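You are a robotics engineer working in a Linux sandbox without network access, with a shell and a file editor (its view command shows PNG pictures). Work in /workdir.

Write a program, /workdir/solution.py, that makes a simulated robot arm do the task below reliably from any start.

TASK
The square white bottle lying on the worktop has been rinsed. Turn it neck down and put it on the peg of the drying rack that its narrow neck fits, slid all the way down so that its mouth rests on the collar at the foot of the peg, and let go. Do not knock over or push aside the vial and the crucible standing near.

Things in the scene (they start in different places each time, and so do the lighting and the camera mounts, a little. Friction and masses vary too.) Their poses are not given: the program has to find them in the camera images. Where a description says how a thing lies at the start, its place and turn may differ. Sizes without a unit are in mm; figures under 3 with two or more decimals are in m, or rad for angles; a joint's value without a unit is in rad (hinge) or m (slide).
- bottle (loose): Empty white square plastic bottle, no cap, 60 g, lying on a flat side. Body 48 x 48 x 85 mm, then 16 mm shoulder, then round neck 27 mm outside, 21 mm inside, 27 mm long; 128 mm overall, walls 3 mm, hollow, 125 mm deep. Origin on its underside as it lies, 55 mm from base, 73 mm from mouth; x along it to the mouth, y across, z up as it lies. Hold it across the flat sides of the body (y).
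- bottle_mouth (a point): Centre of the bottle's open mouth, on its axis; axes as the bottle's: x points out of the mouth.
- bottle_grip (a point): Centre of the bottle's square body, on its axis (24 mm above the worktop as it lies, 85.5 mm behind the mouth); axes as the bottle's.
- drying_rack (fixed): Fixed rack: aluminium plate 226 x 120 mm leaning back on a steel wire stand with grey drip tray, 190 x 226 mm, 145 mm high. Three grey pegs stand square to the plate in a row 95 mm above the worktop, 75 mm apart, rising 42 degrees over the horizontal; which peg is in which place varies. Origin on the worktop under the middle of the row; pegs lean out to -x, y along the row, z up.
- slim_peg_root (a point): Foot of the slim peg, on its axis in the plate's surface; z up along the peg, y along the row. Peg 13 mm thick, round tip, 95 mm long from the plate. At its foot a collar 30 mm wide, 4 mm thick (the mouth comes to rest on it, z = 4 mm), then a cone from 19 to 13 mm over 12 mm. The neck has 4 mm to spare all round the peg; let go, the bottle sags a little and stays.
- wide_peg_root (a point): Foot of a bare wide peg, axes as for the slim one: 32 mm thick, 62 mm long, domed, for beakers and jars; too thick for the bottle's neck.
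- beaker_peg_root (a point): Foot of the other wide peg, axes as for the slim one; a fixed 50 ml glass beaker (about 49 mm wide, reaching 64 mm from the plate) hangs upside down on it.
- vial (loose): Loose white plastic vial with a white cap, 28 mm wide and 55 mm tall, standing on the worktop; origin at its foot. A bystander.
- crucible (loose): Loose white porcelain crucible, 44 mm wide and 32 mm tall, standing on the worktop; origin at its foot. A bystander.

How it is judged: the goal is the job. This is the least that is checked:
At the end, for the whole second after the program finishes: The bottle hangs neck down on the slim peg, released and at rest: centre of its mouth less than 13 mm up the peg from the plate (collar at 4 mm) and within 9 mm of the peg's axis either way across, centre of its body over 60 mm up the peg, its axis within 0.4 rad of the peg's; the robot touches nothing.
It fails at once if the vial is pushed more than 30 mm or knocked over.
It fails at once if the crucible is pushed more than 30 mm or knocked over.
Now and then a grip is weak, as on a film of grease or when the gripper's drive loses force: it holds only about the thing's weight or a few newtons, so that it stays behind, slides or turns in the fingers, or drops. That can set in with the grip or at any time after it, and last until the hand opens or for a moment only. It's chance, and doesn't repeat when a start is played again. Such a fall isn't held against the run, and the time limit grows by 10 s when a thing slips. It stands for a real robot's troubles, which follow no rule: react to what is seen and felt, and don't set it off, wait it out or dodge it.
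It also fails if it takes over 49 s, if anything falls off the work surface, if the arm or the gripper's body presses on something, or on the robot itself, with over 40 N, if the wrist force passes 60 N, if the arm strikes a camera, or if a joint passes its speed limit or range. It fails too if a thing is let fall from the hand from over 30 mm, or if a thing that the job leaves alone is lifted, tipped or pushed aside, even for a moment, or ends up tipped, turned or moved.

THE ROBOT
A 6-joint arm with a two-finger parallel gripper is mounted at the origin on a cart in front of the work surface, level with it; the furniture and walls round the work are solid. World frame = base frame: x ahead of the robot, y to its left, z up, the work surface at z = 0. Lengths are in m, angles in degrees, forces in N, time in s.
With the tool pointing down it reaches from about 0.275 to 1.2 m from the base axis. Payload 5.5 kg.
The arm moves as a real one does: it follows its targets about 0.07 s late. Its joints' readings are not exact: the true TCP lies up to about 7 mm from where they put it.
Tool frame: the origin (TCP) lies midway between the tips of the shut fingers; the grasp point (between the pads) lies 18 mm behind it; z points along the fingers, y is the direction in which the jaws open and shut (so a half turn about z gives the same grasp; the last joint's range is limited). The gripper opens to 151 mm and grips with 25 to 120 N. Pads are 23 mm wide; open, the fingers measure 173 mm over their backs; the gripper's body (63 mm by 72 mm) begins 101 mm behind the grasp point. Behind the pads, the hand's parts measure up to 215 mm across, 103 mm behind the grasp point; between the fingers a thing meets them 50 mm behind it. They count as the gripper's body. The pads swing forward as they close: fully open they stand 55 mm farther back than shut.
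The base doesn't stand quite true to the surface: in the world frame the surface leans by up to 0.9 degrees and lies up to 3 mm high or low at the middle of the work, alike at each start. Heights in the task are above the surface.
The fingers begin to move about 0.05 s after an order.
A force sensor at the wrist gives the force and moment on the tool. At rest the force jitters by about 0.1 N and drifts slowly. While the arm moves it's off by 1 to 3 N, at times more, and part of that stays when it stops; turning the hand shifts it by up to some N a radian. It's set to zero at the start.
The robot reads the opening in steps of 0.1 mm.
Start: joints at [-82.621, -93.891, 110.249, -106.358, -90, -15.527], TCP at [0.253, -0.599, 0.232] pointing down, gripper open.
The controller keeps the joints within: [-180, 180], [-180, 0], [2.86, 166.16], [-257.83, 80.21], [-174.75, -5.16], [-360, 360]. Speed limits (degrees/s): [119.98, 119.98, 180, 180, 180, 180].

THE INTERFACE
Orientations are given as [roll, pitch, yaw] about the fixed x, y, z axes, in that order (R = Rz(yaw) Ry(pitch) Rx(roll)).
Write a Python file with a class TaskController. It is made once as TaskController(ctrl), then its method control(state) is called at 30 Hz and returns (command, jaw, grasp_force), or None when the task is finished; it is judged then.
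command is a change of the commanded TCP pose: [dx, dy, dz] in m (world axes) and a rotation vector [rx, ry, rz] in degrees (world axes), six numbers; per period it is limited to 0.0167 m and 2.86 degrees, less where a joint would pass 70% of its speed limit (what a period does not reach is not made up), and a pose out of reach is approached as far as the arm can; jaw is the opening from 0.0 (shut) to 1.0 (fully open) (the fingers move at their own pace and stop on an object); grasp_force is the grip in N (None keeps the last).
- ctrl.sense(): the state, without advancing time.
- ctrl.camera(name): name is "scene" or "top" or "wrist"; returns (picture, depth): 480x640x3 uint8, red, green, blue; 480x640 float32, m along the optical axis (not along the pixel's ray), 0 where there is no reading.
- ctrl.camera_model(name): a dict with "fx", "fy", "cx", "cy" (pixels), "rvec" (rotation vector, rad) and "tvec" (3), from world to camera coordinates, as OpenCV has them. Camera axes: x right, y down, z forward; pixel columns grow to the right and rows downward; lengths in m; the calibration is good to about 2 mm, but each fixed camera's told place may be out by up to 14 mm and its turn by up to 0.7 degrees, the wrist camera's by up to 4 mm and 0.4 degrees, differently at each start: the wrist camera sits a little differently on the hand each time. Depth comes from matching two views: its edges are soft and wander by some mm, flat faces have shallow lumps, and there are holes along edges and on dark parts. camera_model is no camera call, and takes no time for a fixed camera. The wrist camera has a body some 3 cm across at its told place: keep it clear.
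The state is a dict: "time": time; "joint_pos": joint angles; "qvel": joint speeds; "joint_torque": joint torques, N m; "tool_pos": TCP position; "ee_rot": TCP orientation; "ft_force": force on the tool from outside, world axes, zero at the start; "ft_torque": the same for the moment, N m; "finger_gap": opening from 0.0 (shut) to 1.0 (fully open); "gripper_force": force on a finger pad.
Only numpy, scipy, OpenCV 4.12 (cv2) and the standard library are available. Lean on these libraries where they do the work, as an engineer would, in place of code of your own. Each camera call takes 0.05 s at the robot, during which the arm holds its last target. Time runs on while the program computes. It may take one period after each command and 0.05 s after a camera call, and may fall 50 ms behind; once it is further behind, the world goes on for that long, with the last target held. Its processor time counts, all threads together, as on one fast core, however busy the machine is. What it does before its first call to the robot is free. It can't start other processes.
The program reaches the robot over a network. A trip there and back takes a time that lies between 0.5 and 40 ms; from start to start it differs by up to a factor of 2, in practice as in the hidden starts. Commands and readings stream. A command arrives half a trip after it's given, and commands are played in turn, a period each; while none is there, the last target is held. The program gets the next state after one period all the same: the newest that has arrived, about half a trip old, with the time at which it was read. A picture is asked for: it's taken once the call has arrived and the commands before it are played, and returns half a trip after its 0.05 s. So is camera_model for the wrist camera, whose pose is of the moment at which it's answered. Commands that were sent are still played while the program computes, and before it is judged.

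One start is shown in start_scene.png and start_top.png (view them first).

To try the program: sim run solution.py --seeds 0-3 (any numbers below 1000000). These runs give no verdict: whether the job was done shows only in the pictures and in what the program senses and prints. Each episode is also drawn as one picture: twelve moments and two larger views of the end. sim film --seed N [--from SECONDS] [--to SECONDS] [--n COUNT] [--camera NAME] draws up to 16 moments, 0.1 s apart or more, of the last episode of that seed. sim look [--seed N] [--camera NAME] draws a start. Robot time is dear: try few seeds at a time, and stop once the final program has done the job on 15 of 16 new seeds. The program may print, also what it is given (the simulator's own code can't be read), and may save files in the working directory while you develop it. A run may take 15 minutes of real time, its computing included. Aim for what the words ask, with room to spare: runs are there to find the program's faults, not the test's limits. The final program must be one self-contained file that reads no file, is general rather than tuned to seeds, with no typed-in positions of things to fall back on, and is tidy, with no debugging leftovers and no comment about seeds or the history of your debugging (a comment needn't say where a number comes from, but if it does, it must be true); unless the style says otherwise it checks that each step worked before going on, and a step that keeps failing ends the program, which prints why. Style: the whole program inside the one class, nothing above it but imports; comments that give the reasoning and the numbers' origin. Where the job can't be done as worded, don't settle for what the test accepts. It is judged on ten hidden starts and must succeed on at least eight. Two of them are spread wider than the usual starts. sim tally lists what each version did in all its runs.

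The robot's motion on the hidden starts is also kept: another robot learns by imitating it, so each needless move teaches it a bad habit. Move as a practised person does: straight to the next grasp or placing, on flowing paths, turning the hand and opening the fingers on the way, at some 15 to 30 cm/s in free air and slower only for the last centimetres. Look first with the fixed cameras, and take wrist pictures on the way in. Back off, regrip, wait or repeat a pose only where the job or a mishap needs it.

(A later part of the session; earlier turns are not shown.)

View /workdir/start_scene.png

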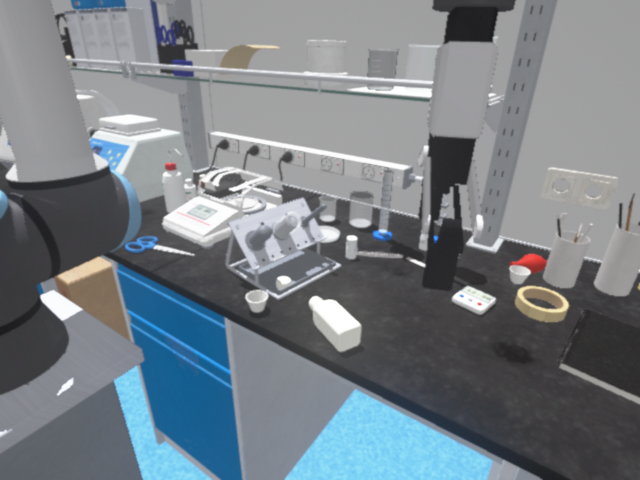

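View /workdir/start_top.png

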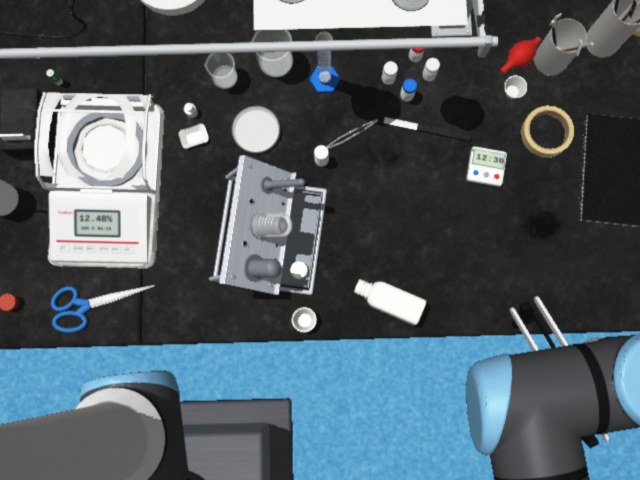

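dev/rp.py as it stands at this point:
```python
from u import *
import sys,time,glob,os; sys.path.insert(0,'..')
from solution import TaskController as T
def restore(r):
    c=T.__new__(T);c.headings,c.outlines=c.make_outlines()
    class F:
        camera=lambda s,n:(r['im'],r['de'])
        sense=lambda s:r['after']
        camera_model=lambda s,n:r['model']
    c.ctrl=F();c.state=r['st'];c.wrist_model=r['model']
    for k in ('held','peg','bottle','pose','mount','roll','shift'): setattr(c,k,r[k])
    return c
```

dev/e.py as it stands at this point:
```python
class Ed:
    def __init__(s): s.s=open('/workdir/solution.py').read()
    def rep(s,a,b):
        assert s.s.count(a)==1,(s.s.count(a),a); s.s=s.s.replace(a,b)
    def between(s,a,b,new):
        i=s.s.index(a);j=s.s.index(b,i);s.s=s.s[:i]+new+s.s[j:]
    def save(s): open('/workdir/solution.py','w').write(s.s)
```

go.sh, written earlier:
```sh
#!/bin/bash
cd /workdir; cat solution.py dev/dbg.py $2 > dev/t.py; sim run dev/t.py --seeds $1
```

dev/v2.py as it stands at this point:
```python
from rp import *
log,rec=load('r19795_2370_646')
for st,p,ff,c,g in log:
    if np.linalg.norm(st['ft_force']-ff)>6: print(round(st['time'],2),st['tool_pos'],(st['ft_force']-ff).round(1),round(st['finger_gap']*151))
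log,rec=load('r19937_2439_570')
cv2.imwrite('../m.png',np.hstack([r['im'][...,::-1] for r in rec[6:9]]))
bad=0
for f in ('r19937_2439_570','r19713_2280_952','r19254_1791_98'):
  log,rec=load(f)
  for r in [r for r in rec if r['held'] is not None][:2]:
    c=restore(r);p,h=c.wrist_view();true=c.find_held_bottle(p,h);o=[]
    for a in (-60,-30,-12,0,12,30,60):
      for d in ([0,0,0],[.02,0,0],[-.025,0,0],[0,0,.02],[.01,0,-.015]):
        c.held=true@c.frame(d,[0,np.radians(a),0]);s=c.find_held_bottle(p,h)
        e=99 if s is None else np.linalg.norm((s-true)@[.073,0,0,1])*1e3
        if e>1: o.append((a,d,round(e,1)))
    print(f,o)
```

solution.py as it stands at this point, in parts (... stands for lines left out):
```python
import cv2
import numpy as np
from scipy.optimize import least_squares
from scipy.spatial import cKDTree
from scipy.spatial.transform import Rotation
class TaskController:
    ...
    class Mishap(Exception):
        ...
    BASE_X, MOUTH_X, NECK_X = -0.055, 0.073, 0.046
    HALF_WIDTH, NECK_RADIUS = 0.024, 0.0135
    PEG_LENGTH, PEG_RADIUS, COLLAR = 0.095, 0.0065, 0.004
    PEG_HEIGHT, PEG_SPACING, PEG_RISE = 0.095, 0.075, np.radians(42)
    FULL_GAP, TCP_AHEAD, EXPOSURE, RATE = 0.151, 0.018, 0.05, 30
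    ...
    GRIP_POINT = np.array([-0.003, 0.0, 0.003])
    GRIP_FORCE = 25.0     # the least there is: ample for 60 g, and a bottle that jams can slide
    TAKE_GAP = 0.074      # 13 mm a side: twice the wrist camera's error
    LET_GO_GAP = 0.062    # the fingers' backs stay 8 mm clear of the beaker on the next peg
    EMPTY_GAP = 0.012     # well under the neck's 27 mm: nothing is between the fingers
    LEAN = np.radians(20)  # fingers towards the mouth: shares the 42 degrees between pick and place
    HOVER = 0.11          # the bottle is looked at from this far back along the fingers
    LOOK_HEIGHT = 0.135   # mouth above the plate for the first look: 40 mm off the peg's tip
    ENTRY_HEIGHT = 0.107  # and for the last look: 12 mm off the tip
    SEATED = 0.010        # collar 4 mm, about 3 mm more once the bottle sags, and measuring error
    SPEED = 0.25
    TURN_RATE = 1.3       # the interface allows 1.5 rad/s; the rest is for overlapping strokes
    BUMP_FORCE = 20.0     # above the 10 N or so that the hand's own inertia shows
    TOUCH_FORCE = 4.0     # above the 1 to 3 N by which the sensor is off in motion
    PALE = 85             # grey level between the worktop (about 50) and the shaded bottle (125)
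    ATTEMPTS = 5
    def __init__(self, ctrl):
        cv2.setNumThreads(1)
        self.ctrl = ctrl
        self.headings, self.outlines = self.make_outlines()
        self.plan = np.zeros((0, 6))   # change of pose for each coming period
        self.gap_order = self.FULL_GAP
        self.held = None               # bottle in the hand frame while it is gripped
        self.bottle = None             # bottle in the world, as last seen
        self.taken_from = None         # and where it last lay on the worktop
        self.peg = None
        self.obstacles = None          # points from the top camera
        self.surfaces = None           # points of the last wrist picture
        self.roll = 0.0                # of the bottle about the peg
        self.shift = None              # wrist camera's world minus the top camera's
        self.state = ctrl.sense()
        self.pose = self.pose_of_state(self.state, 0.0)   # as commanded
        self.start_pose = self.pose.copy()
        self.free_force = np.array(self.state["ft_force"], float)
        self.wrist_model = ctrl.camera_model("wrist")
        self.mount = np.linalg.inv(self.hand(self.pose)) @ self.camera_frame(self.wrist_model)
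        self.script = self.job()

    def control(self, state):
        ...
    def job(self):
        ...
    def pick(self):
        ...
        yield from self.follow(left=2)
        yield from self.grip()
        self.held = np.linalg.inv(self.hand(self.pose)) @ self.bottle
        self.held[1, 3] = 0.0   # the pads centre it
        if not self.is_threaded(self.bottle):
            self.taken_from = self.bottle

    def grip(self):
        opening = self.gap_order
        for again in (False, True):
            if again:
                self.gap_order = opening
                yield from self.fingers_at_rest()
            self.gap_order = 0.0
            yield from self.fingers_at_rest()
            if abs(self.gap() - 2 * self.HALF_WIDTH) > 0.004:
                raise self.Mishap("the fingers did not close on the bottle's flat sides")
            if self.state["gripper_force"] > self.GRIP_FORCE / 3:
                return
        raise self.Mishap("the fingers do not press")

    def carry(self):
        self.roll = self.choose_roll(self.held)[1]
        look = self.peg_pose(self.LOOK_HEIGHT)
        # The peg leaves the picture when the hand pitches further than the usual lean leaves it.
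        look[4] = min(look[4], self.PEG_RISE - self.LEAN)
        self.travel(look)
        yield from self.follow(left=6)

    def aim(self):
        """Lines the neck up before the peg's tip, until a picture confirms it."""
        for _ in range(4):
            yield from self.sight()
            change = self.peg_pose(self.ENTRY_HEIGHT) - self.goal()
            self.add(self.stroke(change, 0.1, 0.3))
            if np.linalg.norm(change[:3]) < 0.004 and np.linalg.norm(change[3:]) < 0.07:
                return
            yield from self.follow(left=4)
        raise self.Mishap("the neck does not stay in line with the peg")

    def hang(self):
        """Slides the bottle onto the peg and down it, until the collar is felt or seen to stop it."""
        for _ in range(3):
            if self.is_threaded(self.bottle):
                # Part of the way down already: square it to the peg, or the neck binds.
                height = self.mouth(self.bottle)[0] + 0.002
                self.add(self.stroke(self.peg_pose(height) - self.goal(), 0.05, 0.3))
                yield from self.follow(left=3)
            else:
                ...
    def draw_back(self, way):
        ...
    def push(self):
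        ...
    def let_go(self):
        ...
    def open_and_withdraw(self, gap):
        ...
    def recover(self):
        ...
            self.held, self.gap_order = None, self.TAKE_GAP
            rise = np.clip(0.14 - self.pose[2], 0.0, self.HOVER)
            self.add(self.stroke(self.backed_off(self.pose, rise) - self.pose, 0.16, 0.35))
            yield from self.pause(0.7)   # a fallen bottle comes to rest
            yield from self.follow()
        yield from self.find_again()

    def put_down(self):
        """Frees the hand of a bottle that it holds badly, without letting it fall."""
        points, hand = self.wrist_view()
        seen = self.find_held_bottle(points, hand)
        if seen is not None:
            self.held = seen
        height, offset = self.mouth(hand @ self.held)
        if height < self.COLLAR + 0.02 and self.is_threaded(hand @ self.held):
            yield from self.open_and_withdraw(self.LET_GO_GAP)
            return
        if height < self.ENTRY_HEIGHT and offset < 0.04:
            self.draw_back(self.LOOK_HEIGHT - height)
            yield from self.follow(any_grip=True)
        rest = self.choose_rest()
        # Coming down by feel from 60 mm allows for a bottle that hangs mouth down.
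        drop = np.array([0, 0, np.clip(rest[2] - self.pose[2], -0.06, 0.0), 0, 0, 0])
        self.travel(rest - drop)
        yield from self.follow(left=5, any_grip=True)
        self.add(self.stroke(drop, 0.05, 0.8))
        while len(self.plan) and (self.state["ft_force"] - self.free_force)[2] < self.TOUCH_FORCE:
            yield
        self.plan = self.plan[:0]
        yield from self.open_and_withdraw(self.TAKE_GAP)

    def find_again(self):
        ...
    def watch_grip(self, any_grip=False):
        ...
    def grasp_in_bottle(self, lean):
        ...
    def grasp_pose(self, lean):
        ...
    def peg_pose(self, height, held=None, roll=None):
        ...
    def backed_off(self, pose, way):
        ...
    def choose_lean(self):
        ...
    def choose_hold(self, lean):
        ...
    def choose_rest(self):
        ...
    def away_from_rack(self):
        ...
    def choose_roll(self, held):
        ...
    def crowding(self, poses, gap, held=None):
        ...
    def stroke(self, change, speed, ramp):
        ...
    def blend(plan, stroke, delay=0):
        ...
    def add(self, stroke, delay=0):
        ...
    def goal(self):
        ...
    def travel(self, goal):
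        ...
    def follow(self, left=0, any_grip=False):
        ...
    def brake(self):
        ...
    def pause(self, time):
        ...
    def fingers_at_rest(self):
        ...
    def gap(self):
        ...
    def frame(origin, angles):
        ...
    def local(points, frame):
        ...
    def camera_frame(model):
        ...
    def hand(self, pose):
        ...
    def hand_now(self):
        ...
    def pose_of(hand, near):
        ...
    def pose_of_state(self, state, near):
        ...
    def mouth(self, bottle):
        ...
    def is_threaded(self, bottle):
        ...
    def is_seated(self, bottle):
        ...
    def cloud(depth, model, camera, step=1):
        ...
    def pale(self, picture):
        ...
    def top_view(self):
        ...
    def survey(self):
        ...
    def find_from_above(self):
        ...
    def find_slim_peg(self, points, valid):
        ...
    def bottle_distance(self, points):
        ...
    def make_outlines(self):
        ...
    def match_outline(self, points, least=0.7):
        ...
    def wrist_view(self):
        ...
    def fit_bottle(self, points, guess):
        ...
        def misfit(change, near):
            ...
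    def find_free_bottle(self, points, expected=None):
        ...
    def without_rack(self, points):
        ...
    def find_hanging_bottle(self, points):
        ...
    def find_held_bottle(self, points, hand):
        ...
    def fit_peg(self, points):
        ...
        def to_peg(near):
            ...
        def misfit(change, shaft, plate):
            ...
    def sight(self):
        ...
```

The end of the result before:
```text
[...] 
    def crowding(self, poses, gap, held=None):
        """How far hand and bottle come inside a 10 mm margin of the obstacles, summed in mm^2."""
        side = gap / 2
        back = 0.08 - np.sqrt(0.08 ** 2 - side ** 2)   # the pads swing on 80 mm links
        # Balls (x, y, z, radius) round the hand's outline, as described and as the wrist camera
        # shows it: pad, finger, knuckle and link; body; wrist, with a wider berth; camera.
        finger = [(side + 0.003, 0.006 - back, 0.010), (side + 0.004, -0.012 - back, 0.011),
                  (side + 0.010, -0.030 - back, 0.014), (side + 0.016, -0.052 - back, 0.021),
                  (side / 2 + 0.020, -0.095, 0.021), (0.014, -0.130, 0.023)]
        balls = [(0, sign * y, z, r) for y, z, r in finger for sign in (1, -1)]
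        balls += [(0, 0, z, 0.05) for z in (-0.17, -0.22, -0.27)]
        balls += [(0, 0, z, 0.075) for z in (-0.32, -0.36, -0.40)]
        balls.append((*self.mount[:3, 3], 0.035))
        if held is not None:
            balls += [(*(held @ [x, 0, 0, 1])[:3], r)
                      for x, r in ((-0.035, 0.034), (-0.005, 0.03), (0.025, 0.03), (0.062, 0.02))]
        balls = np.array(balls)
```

```bash
cd /workdir/dev; cat > v2.py <<'E'
from rp import *
for f,a,b in (('r19937_2439_570',3.9,4.8),('r19100_1691_171',7.2,7.9)):
  log,rec=load(f);print(f)
  for st,p,ff,c,g in log:
    if a<st['time']<b: print(round(st['time'],2),round(st['tool_pos'][2],3),round(st['gripper_force'],1),round(st['finger_gap']*151,1),end=' | ')
  print()
for f in sorted(glob.glob('../data/r[12]*_*')):
    log,rec=load(os.path.basename(f)[:-4]);F=[l[0]['gripper_force'] for l in log if l[4]==0 and l[0]['gripper_force']>0];print(np.percentile(F,[5,50,95]).round(1),end='')
E
python3 v2.py; sed -n 700,708p ../solution.py
```

```text
r19937_2439_570
3.91 0.011 0.0 67.7 | 3.94 0.011 0.0 62.3 | 3.98 0.011 0.0 57.1 | 4.01 0.011 0.3 51.7 | 4.04 0.011 24.3 47.5 | 4.08 0.012 25.9 47.5 | 4.11 0.011 26.0 47.5 | 4.14 0.011 26.0 47.5 | 4.17 0.012 25.8 47.5 | 4.21 0.012 25.8 47.5 | 4.24 0.012 26.2 47.5 | 4.28 0.013 26.2 47.5 | 4.31 0.015 13.8 47.8 | 4.34 0.017 8.7 47.9 | 4.38 0.021 7.5 47.9 | 4.41 0.025 7.1 47.9 | 4.44 0.03 6.5 47.9 | 4.47 0.035 5.6 47.9 | 4.51 0.041 4.3 47.9 | 4.54 0.048 2.6 47.9 | 4.58 0.054 0.0 44.5 | 4.61 0.061 0.0 36.2 | 4.64 0.067 0.0 27.6 | 4.67 0.074 0.0 19.1 | 4.71 0.079 0.0 10.5 | 4.74 0.084 0.0 2.2 | 4.78 0.087 0.0 0.3 | 
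r19100_1691_171
7.22 0.009 0.0 51.7 | 7.26 0.009 29.3 47.4 | 7.29 0.009 31.2 47.4 | 7.33 0.009 31.5 47.4 | 7.36 0.009 31.4 47.4 | 7.39 0.009 31.3 47.4 | 7.42 0.01 31.3 47.4 | 7.46 0.01 31.2 47.4 | 7.49 0.011 31.2 47.4 | 7.53 0.013 31.2 47.4 | 7.56 0.015 22.2 47.7 | 7.59 0.019 18.8 47.7 | 7.62 0.023 18.1 47.7 | 7.66 0.028 17.8 47.7 | 7.69 0.033 17.8 47.7 | 7.72 0.039 17.8 47.7 | 7.76 0.046 17.8 47.7 | 7.79 0.052 17.7 47.7 | 7.83 0.059 17.8 47.7 | 7.86 0.066 17.8 47.7 | 7.89 0.072 17.8 47.7 | 
[31.1 31.2 31.2][30.8 30.8 30.8][30.9 31.  31. ][31.5 31.5 31.5][30.9 30.9 31. ][31. 31. 31.][31.6 31.6 31.6][31.2 31.2 31.2][17.7 17.8 31.2][30.8 30.8 38.1][30.8 30.9 38.5][29.2 31.2 31.3][23.7 34.2 34.2][25.9 25.9 26. ][25.8 25.8 25.9][26.2 26.2 26.2][25.8 25.9 25.9][25.7 26.3 26.4][25.9 26.1 26.7][26.1 26.1 26.2][15.9 27.2 27.2][25.6 25.7 25.7][25.2 25.3 25.8]        x, y = corner + cell * np.array([rows[place], columns[place]])
        return self.frame([x, y, self.HALF_WIDTH], [0, 0, self.headings[turn]])

    # ------------------------------------------------------------------ wrist camera

    def wrist_view(self):
        """(pale points, hand frame) of a wrist picture, soft edges left out. Keeps all in `surfaces`."""
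        before = self.state
        picture, depth = self.ctrl.camera("wrist")
```

```bash
cd /workdir/dev; python3 - <<'E'
from e import Ed
e=Ed()
e.between('''    def grip(self):''','''    def aim''','''    def grip(self):
        self.opening = self.gap_order
        for again in (False, True):
            if again:
                self.gap_order = self.opening
                yield from self.fingers_at_rest()
            self.gap_order = 0.0
            yield from self.fingers_at_rest()
            if abs(self.gap() - 2 * self.HALF_WIDTH) > 0.004:
                raise self.Mishap("the fingers did not close on the bottle's flat sides")
            if self.grip_is_firm():
                return
        raise self.Mishap("the fingers do not press")

    def grip_is_firm(self):
        # A sound grip keeps within a few per cent of the order; a slipping one falls to 60 % or less.
        return self.state["gripper_force"] > 0.75 * self.GRIP_FORCE

    def carry(self):
        self.roll = self.choose_roll(self.held)[1]
        grasp = self.goal()
        look = self.peg_pose(self.LOOK_HEIGHT)
        # The peg leaves the picture if the hand pitches further than it does with the usual lean.
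        look[4] = min(look[4], self.PEG_RISE - self.LEAN)
        for _ in range(3):
            self.travel(look)
            # A grip that gives way just off the worktop is renewed there, before the bottle can fall
            # far. Higher up the peg is no further than the worktop, and the pictures show any slip.
            while self.grip_is_firm() and self.pose[2] < grasp[2] + 0.06 and len(self.plan) > 6:
                yield from self.follow(left=len(self.plan) - 1)
            if self.grip_is_firm():
                yield from self.follow(left=6)
                return
            yield from self.grip_anew(grasp)
        raise self.Mishap("the grip keeps giving way")

''')
e.rep('''    def put_down(self):''','''    def grip_anew(self, grasp):
        print(f"{self.state['time']:.1f} s: the grip gave way; setting the bottle back.")
        self.brake()
        yield from self.follow()
        yield from self.set_down(grasp)
        self.gap_order = self.opening
        yield from self.fingers_at_rest()
        self.add(self.stroke(grasp - self.pose, 0.1, 0.15))
        yield from self.follow()
        yield from self.grip()

    def set_down(self, rest):
        """Lowers the held bottle to a pose, or until the worktop is felt."""
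        self.add(self.stroke(rest - self.goal(), 0.06, 0.6))
        while len(self.plan) and (self.state["ft_force"] - self.free_force)[2] < 2 * self.TOUCH_FORCE:
            yield
            self.watch_grip(any_grip=True)
        self.plan = self.plan[:0]

    def put_down(self):''')
e.between('''        drop = np.array([0, 0, np.clip''','''        yield from self.open_and_withdraw(self.TAKE_GAP)''','''        self.travel(rest + [0, 0, np.clip(self.pose[2] - rest[2], 0.0, 0.06), 0, 0, 0])
        yield from self.follow(left=5, any_grip=True)
        yield from self.set_down(rest)
''')
e.rep("self.gap_order = self.FULL_GAP\n","self.gap_order = self.FULL_GAP\n        self.opening = self.FULL_GAP   # from which the fingers last closed\n")
e.rep('''"""(pale points, hand frame) of a wrist picture, soft edges left out. Keeps all in `surfaces`."""''','''"""(pale points, hand frame) of a picture without its soft edges; all points in `surfaces`."""''')
e.save()
E
cat > f_weak.py <<'E'

_Dbg = TaskController
class TaskController(_Dbg):
    ph = 0
    def control(s, st):
        r = super().control(st)
        if r is None: return r
        if s.ph == 0 and s.held is not None and s.pose[2] > s.taken_from[2,3] + Z: s.ph = 1; s.say('FAULT')
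        if s.ph == 1 and s.gap_order > 0: s.ph = 2; s.say('opened at', st['tool_pos']*1e3, st['ft_force']-s.free_force)
        return (r[0], G/151, r[2]) if s.ph == 1 else r
E
(cat f_weak.py; echo "Z,G=.008,48.4") > f_w1.py;(cat f_weak.py; echo "Z,G=.03,47.9") > f_w2.py
for a in "46 w1" "47 w2"; do set -- $a; echo "== $2"; ./go.sh $1 dev/f_$2.py | grep -v -E "drift|printed|hold 0.0" | cut -c1-150; done
```

```text
== w1
seed 46: stopped at 0.06 s: the program stopped with an error, or used up its computing time (0.06 s)
  peaks (forces smoothed over 0.04 s; joint_speed as a share of its limit): {'wrist_N': 0.02, 'joint_speed': 0.0}
    Traceback (most recent call last):
      File "/workdir/dev/t.py", line 937, in control
        r = super().control(st)
      File "/workdir/dev/t.py", line 909, in control
        r = super().control(st)
      File "/workdir/dev/t.py", line 83, in control
        next(self.script)
        ~~~~^^^^^^^^^^^^^
      File "/workdir/dev/t.py", line 98, in job
        self.survey()
        ~~~~~~~~~~~^^
      File "/workdir/dev/t.py", line 619, in survey
        points, valid, pale = self.top_view()
                              ~~~~~~~~~~~~~^^
      File "/workdir/dev/t.py", line 603, in top_view
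        picture, depth = self.ctrl.camera("top")
                         ~~~~~~~~~~~~~~~~^^^^^^^
      File "/workdir/dev/t.py", line 901, in camera
        held=outer.held, peg=getattr(outer,'peg',np.eye(4)).copy(), bottle=outer.bottle, pose=outer.pose.copy(), mount=outer.mount, roll=outer.roll, s
                             ^^^^^^^^^^^^^^^^^^^^^^^^^^^^^^^^^^^
    AttributeError: 'NoneType' object has no attribute 'copy'
    /workdir/data/r20226_2638_99.pkl
1 run
== w2
seed 47: stopped at 0.06 s: the program stopped with an error, or used up its computing time (0.06 s)
  peaks (forces smoothed over 0.04 s; joint_speed as a share of its limit): {'wrist_N': 0.02, 'joint_speed': 0.0}
    Traceback (most recent call last):
      File "/workdir/dev/t.py", line 937, in control
        r = super().control(st)
      File "/workdir/dev/t.py", line 909, in control
        r = super().control(st)
      File "/workdir/dev/t.py", line 83, in control
        next(self.script)
        ~~~~^^^^^^^^^^^^^
      File "/workdir/dev/t.py", line 98, in job
        self.survey()
        ~~~~~~~~~~~^^
      File "/workdir/dev/t.py", line 619, in survey
        points, valid, pale = self.top_view()
                              ~~~~~~~~~~~~~^^
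      File "/workdir/dev/t.py", line 603, in top_view
        picture, depth = self.ctrl.camera("top")
                         ~~~~~~~~~~~~~~~~^^^^^^^
      File "/workdir/dev/t.py", line 901, in camera
        held=outer.held, peg=getattr(outer,'peg',np.eye(4)).copy(), bottle=outer.bottle, pose=outer.pose.copy(), mount=outer.mount, roll=outer.roll, s
                             ^^^^^^^^^^^^^^^^^^^^^^^^^^^^^^^^^^^
    AttributeError: 'NoneType' object has no attribute 'copy'
    /workdir/data/r20229_2654_645.pkl
1 run
```

```bash
cd /workdir/dev; sed -i "s/peg=getattr(outer,'peg',np.eye(4)).copy()/peg=None if outer.peg is None else outer.peg.copy()/" dbg.py
for a in "46 w1" "47 w2"; do set -- $a; echo "== $2"; ./go.sh $1 dev/f_$2.py | grep -v -E "drift|printed|hold 0.0" | cut -c1-150; done
```

```text
== w1
seed 46: ran (12.28 s, 0.05 s of it while the program computed)
  peaks (forces smoothed over 0.04 s; joint_speed as a share of its limit): {'wrist_N': 4.61, 'joint_speed': 0.52}
    /workdir/data/r20238_2685_942.pkl
      0.00 lean 20.0
      0.00 travel 77 turn -153.0 roll 0.0 crowd 0 len 0.30/0.30
      2.52 fit [ 480.6 -486.4   24.     0.9   -1.   143.1] area 1.01 moved [ 0.6 -1.6  0.   0.9 -1.   3.1]
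      3.86 travel 51 turn -55.0 roll 0.0 crowd 0 len 0.30/0.28
      4.03 FAULT
    4.1 s: the grip gave way; setting the bottle back.
      5.16 opened at [ 478.  -484.4   10.1] [-0.1 -0.2  0.2]
      5.83 travel 51 turn -55.0 roll 0.0 crowd 0 len 0.30/0.28
      7.38 fit [   1.4   -0.8    3.7 -180.   -18.9   -0.3] area 0.90 moved [-0.4  0.8 -0.  -0.1 -1.1  0.3]
      7.41 peg (array([ 603.7, -183. ,   90.5,    2.2,   42. ,   91.7]), 'moved', array([ 4.5, -1.9, -2. , -0. ,  0. ,  2.4]))
      7.97 fit [   1.3   -0.8    3.7 -179.4  -19.    -0.3] area 0.89 moved [-0.1  0.   0.   0.6  0.1 -0. ]
      8.00 peg (array([ 604.2, -183.2,   90.4,    1.9,   41.7,   91.3]), 'moved', array([-0.1, -0.5, -0.2, -0. , -0.3, -0.3]))
      9.93 push True mouth [3.6 0.1] Fmax [1.3 0.8 0.9] end [-4.1  1.1  0.6]
      10.98 fit [ 606.3 -249.7  132.7    3.9   31.2   91.7] area 0.99 moved [ 1.1 -1.1 -2.   1.8 -1.9  0.7]
      10.98 hung [6.  0.6] [  1.7 -10.5   0.7]
    Done: the mouth is 6.0 mm up the peg.
seed 46 drawn, picture: /workdir/pics/film_43_46.png
1 run
== w2
seed 47: ran (10.19 s, 0.05 s of it while the program computed)
  peaks (forces smoothed over 0.04 s; joint_speed as a share of its limit): {'wrist_N': 5.52, 'joint_speed': 0.53}
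    /workdir/data/r20264_2708_33.pkl
      0.01 lean 5.0
      0.01 travel 72 turn -143.0 roll 0.0 crowd 0 len 0.44/0.44
      2.38 fit [ 578.3 -352.8   21.    -0.5   -1.   153.4] area 1.02 moved [-2.4 -0.5 -3.  -0.5 -1.   3.4]
      3.71 travel 55 turn -73.0 roll 0.0 crowd 0 len 0.32/0.29
      4.04 FAULT
      5.40 fit [  3.3  -0.4   3.8 180.   -4.3   0. ] area 0.85 moved [ 0.6  0.4 -0.5 -0.  -0.7 -0. ]
      5.43 peg (array([ 409.6, -146.9,   93.9,    1. ,   42.1,   82.1]), 'moved', array([-1. ,  3.8,  1.6,  0. ,  0.1,  1.1]))
      5.90 fit [  3.3  -0.6   3.7 179.9  -4.3   0.1] area 0.88 moved [ 0.   0.3  0.1 -0.1  0.  -0.1]
      5.93 peg (array([ 408.4, -146.8,   91.6,    1.1,   42.5,   82.4]), 'moved', array([ 1.5,  1.1, -1.8,  0. ,  0.3,  0.2]))
      7.83 push True mouth [4.  0.1] Fmax [4.4 1.3 1.8] end [-4.1  0.7 -0.2]
      7.83 opened at [ 399.6 -214.6  134.4] [-1.1 -3.   2.6]
      8.89 fit [ 398.8 -211.9  136.8   -0.6   31.9   81.6] area 1.00 moved [ 0.6  0.7 -0.2 -1.3 -2.  -0.5]
      8.89 hung [7.3 2.4] [ -1.2 -10.6  -0.5]
    Done: the mouth is 7.3 mm up the peg.
seed 47 drawn, picture: /workdir/pics/film_44_47.png
1 run
```

```bash
cd /workdir; sim run solution.py --seeds 1000-1007 | grep -v printed; sim run solution.py --seeds 1008-1015 | grep -v printed
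```

```text
seed 1000: ran (9.75 s, 0.07 s of it while the program computed)
  peaks (forces smoothed over 0.04 s; joint_speed as a share of its limit): {'wrist_N': 5.39, 'joint_speed': 0.33}
    Done: the mouth is 6.0 mm up the peg.
seed 1001: ran (10.57 s, 0.07 s of it while the program computed)
  peaks (forces smoothed over 0.04 s; joint_speed as a share of its limit): {'wrist_N': 5.13, 'joint_speed': 0.36}
    Done: the mouth is 5.9 mm up the peg.
seed 1002: ran (10.29 s, 0.08 s of it while the program computed)
  peaks (forces smoothed over 0.04 s; joint_speed as a share of its limit): {'wrist_N': 6.27, 'joint_speed': 0.46}
    Done: the mouth is 6.3 mm up the peg.
seed 1003: ran (10.21 s, 0.07 s of it while the program computed)
  peaks (forces smoothed over 0.04 s; joint_speed as a share of its limit): {'wrist_N': 6.77, 'joint_speed': 0.44}
    Done: the mouth is 5.1 mm up the peg.
seed 1004: ran (9.88 s, 0.05 s of it while the program computed)
  peaks (forces smoothed over 0.04 s; joint_speed as a share of its limit): {'wrist_N': 5.98, 'joint_speed': 0.4}
    Done: the mouth is 6.3 mm up the peg.
seed 1005: ran (12.1 s, 0.06 s of it while the program computed)
  peaks (forces smoothed over 0.04 s; joint_speed as a share of its limit): {'wrist_N': 6.7, 'joint_speed': 0.58}
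    3.4 s: the grip gave way; setting the bottle back.
    Done: the mouth is 5.6 mm up the peg.
seed 1006: ran (9.61 s)
  peaks (forces smoothed over 0.04 s; joint_speed as a share of its limit): {'wrist_N': 7.94, 'joint_speed': 0.4}
    Done: the mouth is 6.6 mm up the peg.
seed 1007: ran (11.13 s, 0.09 s of it while the program computed)
  peaks (forces smoothed over 0.04 s; joint_speed as a share of its limit): {'wrist_N': 6.28, 'joint_speed': 0.5}
    Done: the mouth is 6.2 mm up the peg.
seed 1000 drawn, picture: /workdir/pics/film_52_1000.png
seed 1001 drawn, picture: /workdir/pics/film_52_1001.png
seed 1002 drawn, picture: /workdir/pics/film_52_1002.png
seed 1003 drawn, picture: /workdir/pics/film_52_1003.png
seed 1004 drawn, picture: /workdir/pics/film_52_1004.png
seed 1005 drawn, picture: /workdir/pics/film_52_1005.png
seed 1006 drawn, picture: /workdir/pics/film_52_1006.png
seed 1007 drawn, picture: /workdir/pics/film_52_1007.png
8 run
seed 1008: ran (10.58 s, 0.08 s of it while the program computed)
  peaks (forces smoothed over 0.04 s; joint_speed as a share of its limit): {'wrist_N': 5.78, 'joint_speed': 0.55}
    Done: the mouth is 4.6 mm up the peg.
seed 1009: ran (10.56 s, 0.08 s of it while the program computed)
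  peaks (forces smoothed over 0.04 s; joint_speed as a share of its limit): {'wrist_N': 7.0, 'joint_speed': 0.41}
    Done: the mouth is 6.4 mm up the peg.
seed 1010: ran (10.32 s, 0.08 s of it while the program computed)
  peaks (forces smoothed over 0.04 s; joint_speed as a share of its limit): {'wrist_N': 6.21, 'joint_speed': 0.53}
    Done: the mouth is 5.6 mm up the peg.
seed 1011: ran (10.88 s, 0.08 s of it while the program computed)
  peaks (forces smoothed over 0.04 s; joint_speed as a share of its limit): {'wrist_N': 5.85, 'joint_speed': 0.43}
    Done: the mouth is 5.3 mm up the peg.
seed 1012: ran (10.25 s, 0.12 s of it while the program computed)
  peaks (forces smoothed over 0.04 s; joint_speed as a share of its limit): {'wrist_N': 5.56, 'joint_speed': 0.57}
    Done: the mouth is 5.3 mm up the peg.
seed 1013: ran (10.57 s, 0.12 s of it while the program computed)
  peaks (forces smoothed over 0.04 s; joint_speed as a share of its limit): {'wrist_N': 6.06, 'joint_speed': 0.5}
    Done: the mouth is 6.6 mm up the peg.
seed 1014: ran (10.17 s, 0.07 s of it while the program computed)
  peaks (forces smoothed over 0.04 s; joint_speed as a share of its limit): {'wrist_N': 5.59, 'joint_speed': 0.53}
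    Done: the mouth is 4.8 mm up the peg.
seed 1015: ran (10.89 s, 0.24 s of it while the program computed)
  peaks (forces smoothed over 0.04 s; joint_speed as a share of its limit): {'wrist_N': 6.59, 'joint_speed': 0.59}
    Done: the mouth is 6.0 mm up the peg.
seed 1008 drawn, picture: /workdir/pics/film_60_1008.png
seed 1009 drawn, picture: /workdir/pics/film_60_1009.png
seed 1010 drawn, picture: /workdir/pics/film_60_1010.png
seed 1011 drawn, picture: /workdir/pics/film_60_1011.png
seed 1012 drawn, picture: /workdir/pics/film_60_1012.png
seed 1013 drawn, picture: /workdir/pics/film_60_1013.png
seed 1014 drawn, picture: /workdir/pics/film_60_1014.png
seed 1015 drawn, picture: /workdir/pics/film_60_1015.png
8 run
```

```bash
cd /workdir; for s in $(seq 1000 1015); do sim look --seed $s --camera top; done > looks.txt; python3 -c "
import cv2,numpy as np,glob
fs=[l.split()[-1] for l in open('looks.txt')];T=[]
for i,f in enumerate(fs):
    F=cv2.imread(glob.glob(f'pics/film_*_{1000+i}.png')[0]);w=F[675:,:600];t=cv2.resize(F[675:,600:],(640,480));a=cv2.imread(f)
    g=lambda x:cv2.cvtColor(x,cv2.COLOR_BGR2GRAY)
    o=np.dstack([g(t),g(t),g(a)])[110:360,190:460]
    T.append(cv2.putText(np.hstack([w[50:300,230:440],o]),str(1000+i),(3,18),0,.6,(0,255,0),2))
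cv2.imwrite('m.png',np.vstack([np.hstack(T[i:i+4]) for i in range(0,16,4)]))"; sim tally | tail -25; grep -n -i -E "seed|debug|open\(" solution.py; wc -l solution.py
```

View /workdir/m.png

```text
versions 1-9: 30 runs
version 10, dev/t.py: 4 runs, on seeds 31,34,39,54; peak wrist force 7 N, highest fall 2 mm, largest shift of a thing to be left alone 0 mm
version 11, dev/t.py: 1 runs, on seeds 40; peak wrist force 26 N, highest fall 3 mm, largest shift of a thing to be left alone 0 mm
version 12, dev/t.py: 1 runs, on seeds 42; peak wrist force 20 N, highest fall 2 mm, largest shift of a thing to be left alone 0 mm
version 13, dev/t.py: 1 runs, on seeds 43; peak wrist force 5 N, highest fall 2 mm, largest shift of a thing to be left alone 0 mm
version 14, dev/t.py: 1 runs, on seeds 44; peak wrist force 6 N, highest fall 46 mm, largest shift of a thing to be left alone 37 mm
version 15, dev/t.py: 1 runs, on seeds 49; peak wrist force 5 N, highest fall 2 mm, largest shift of a thing to be left alone 0 mm
version 16, dev/t.py: 1 runs, on seeds 49; peak wrist force 7 N, highest fall 2 mm, largest shift of a thing to be left alone 0 mm
version 17, dev/t.py: 1 runs, on seeds 46; peak wrist force 0 N, highest fall 0 mm, largest shift of a thing to be left alone 0 mm
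version 18, dev/t.py: 1 runs, on seeds 47; peak wrist force 0 N, highest fall 0 mm, largest shift of a thing to be left alone 0 mm
version 19, dev/t.py: 1 runs, on seeds 46; peak wrist force 5 N, highest fall 2 mm, largest shift of a thing to be left alone 0 mm
version 20, dev/t.py: 1 runs, on seeds 47; peak wrist force 6 N, highest fall 2 mm, largest shift of a thing to be left alone 0 mm
version 21, solution.py as it stands: 16 runs, on seeds 1000-1015; peak wrist force 8 N, highest fall 3 mm, largest shift of a thing to be left alone 0 mm
887 solution.py
```

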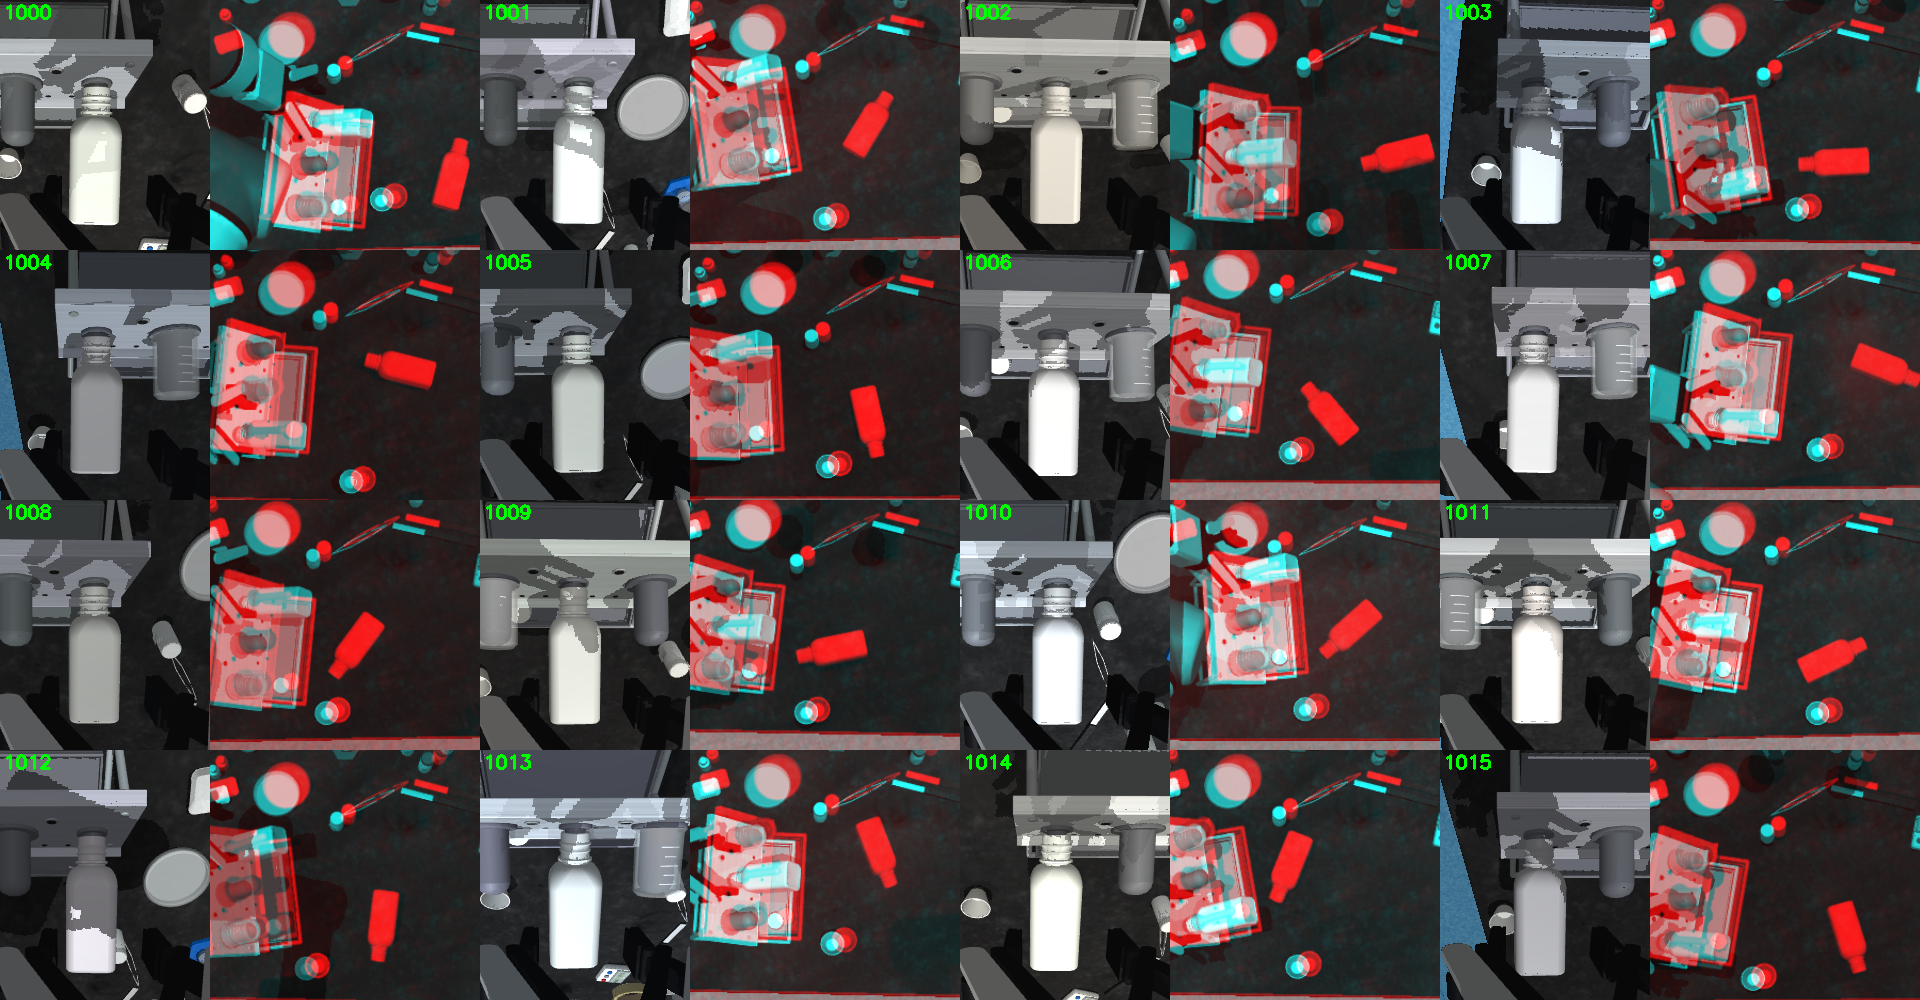

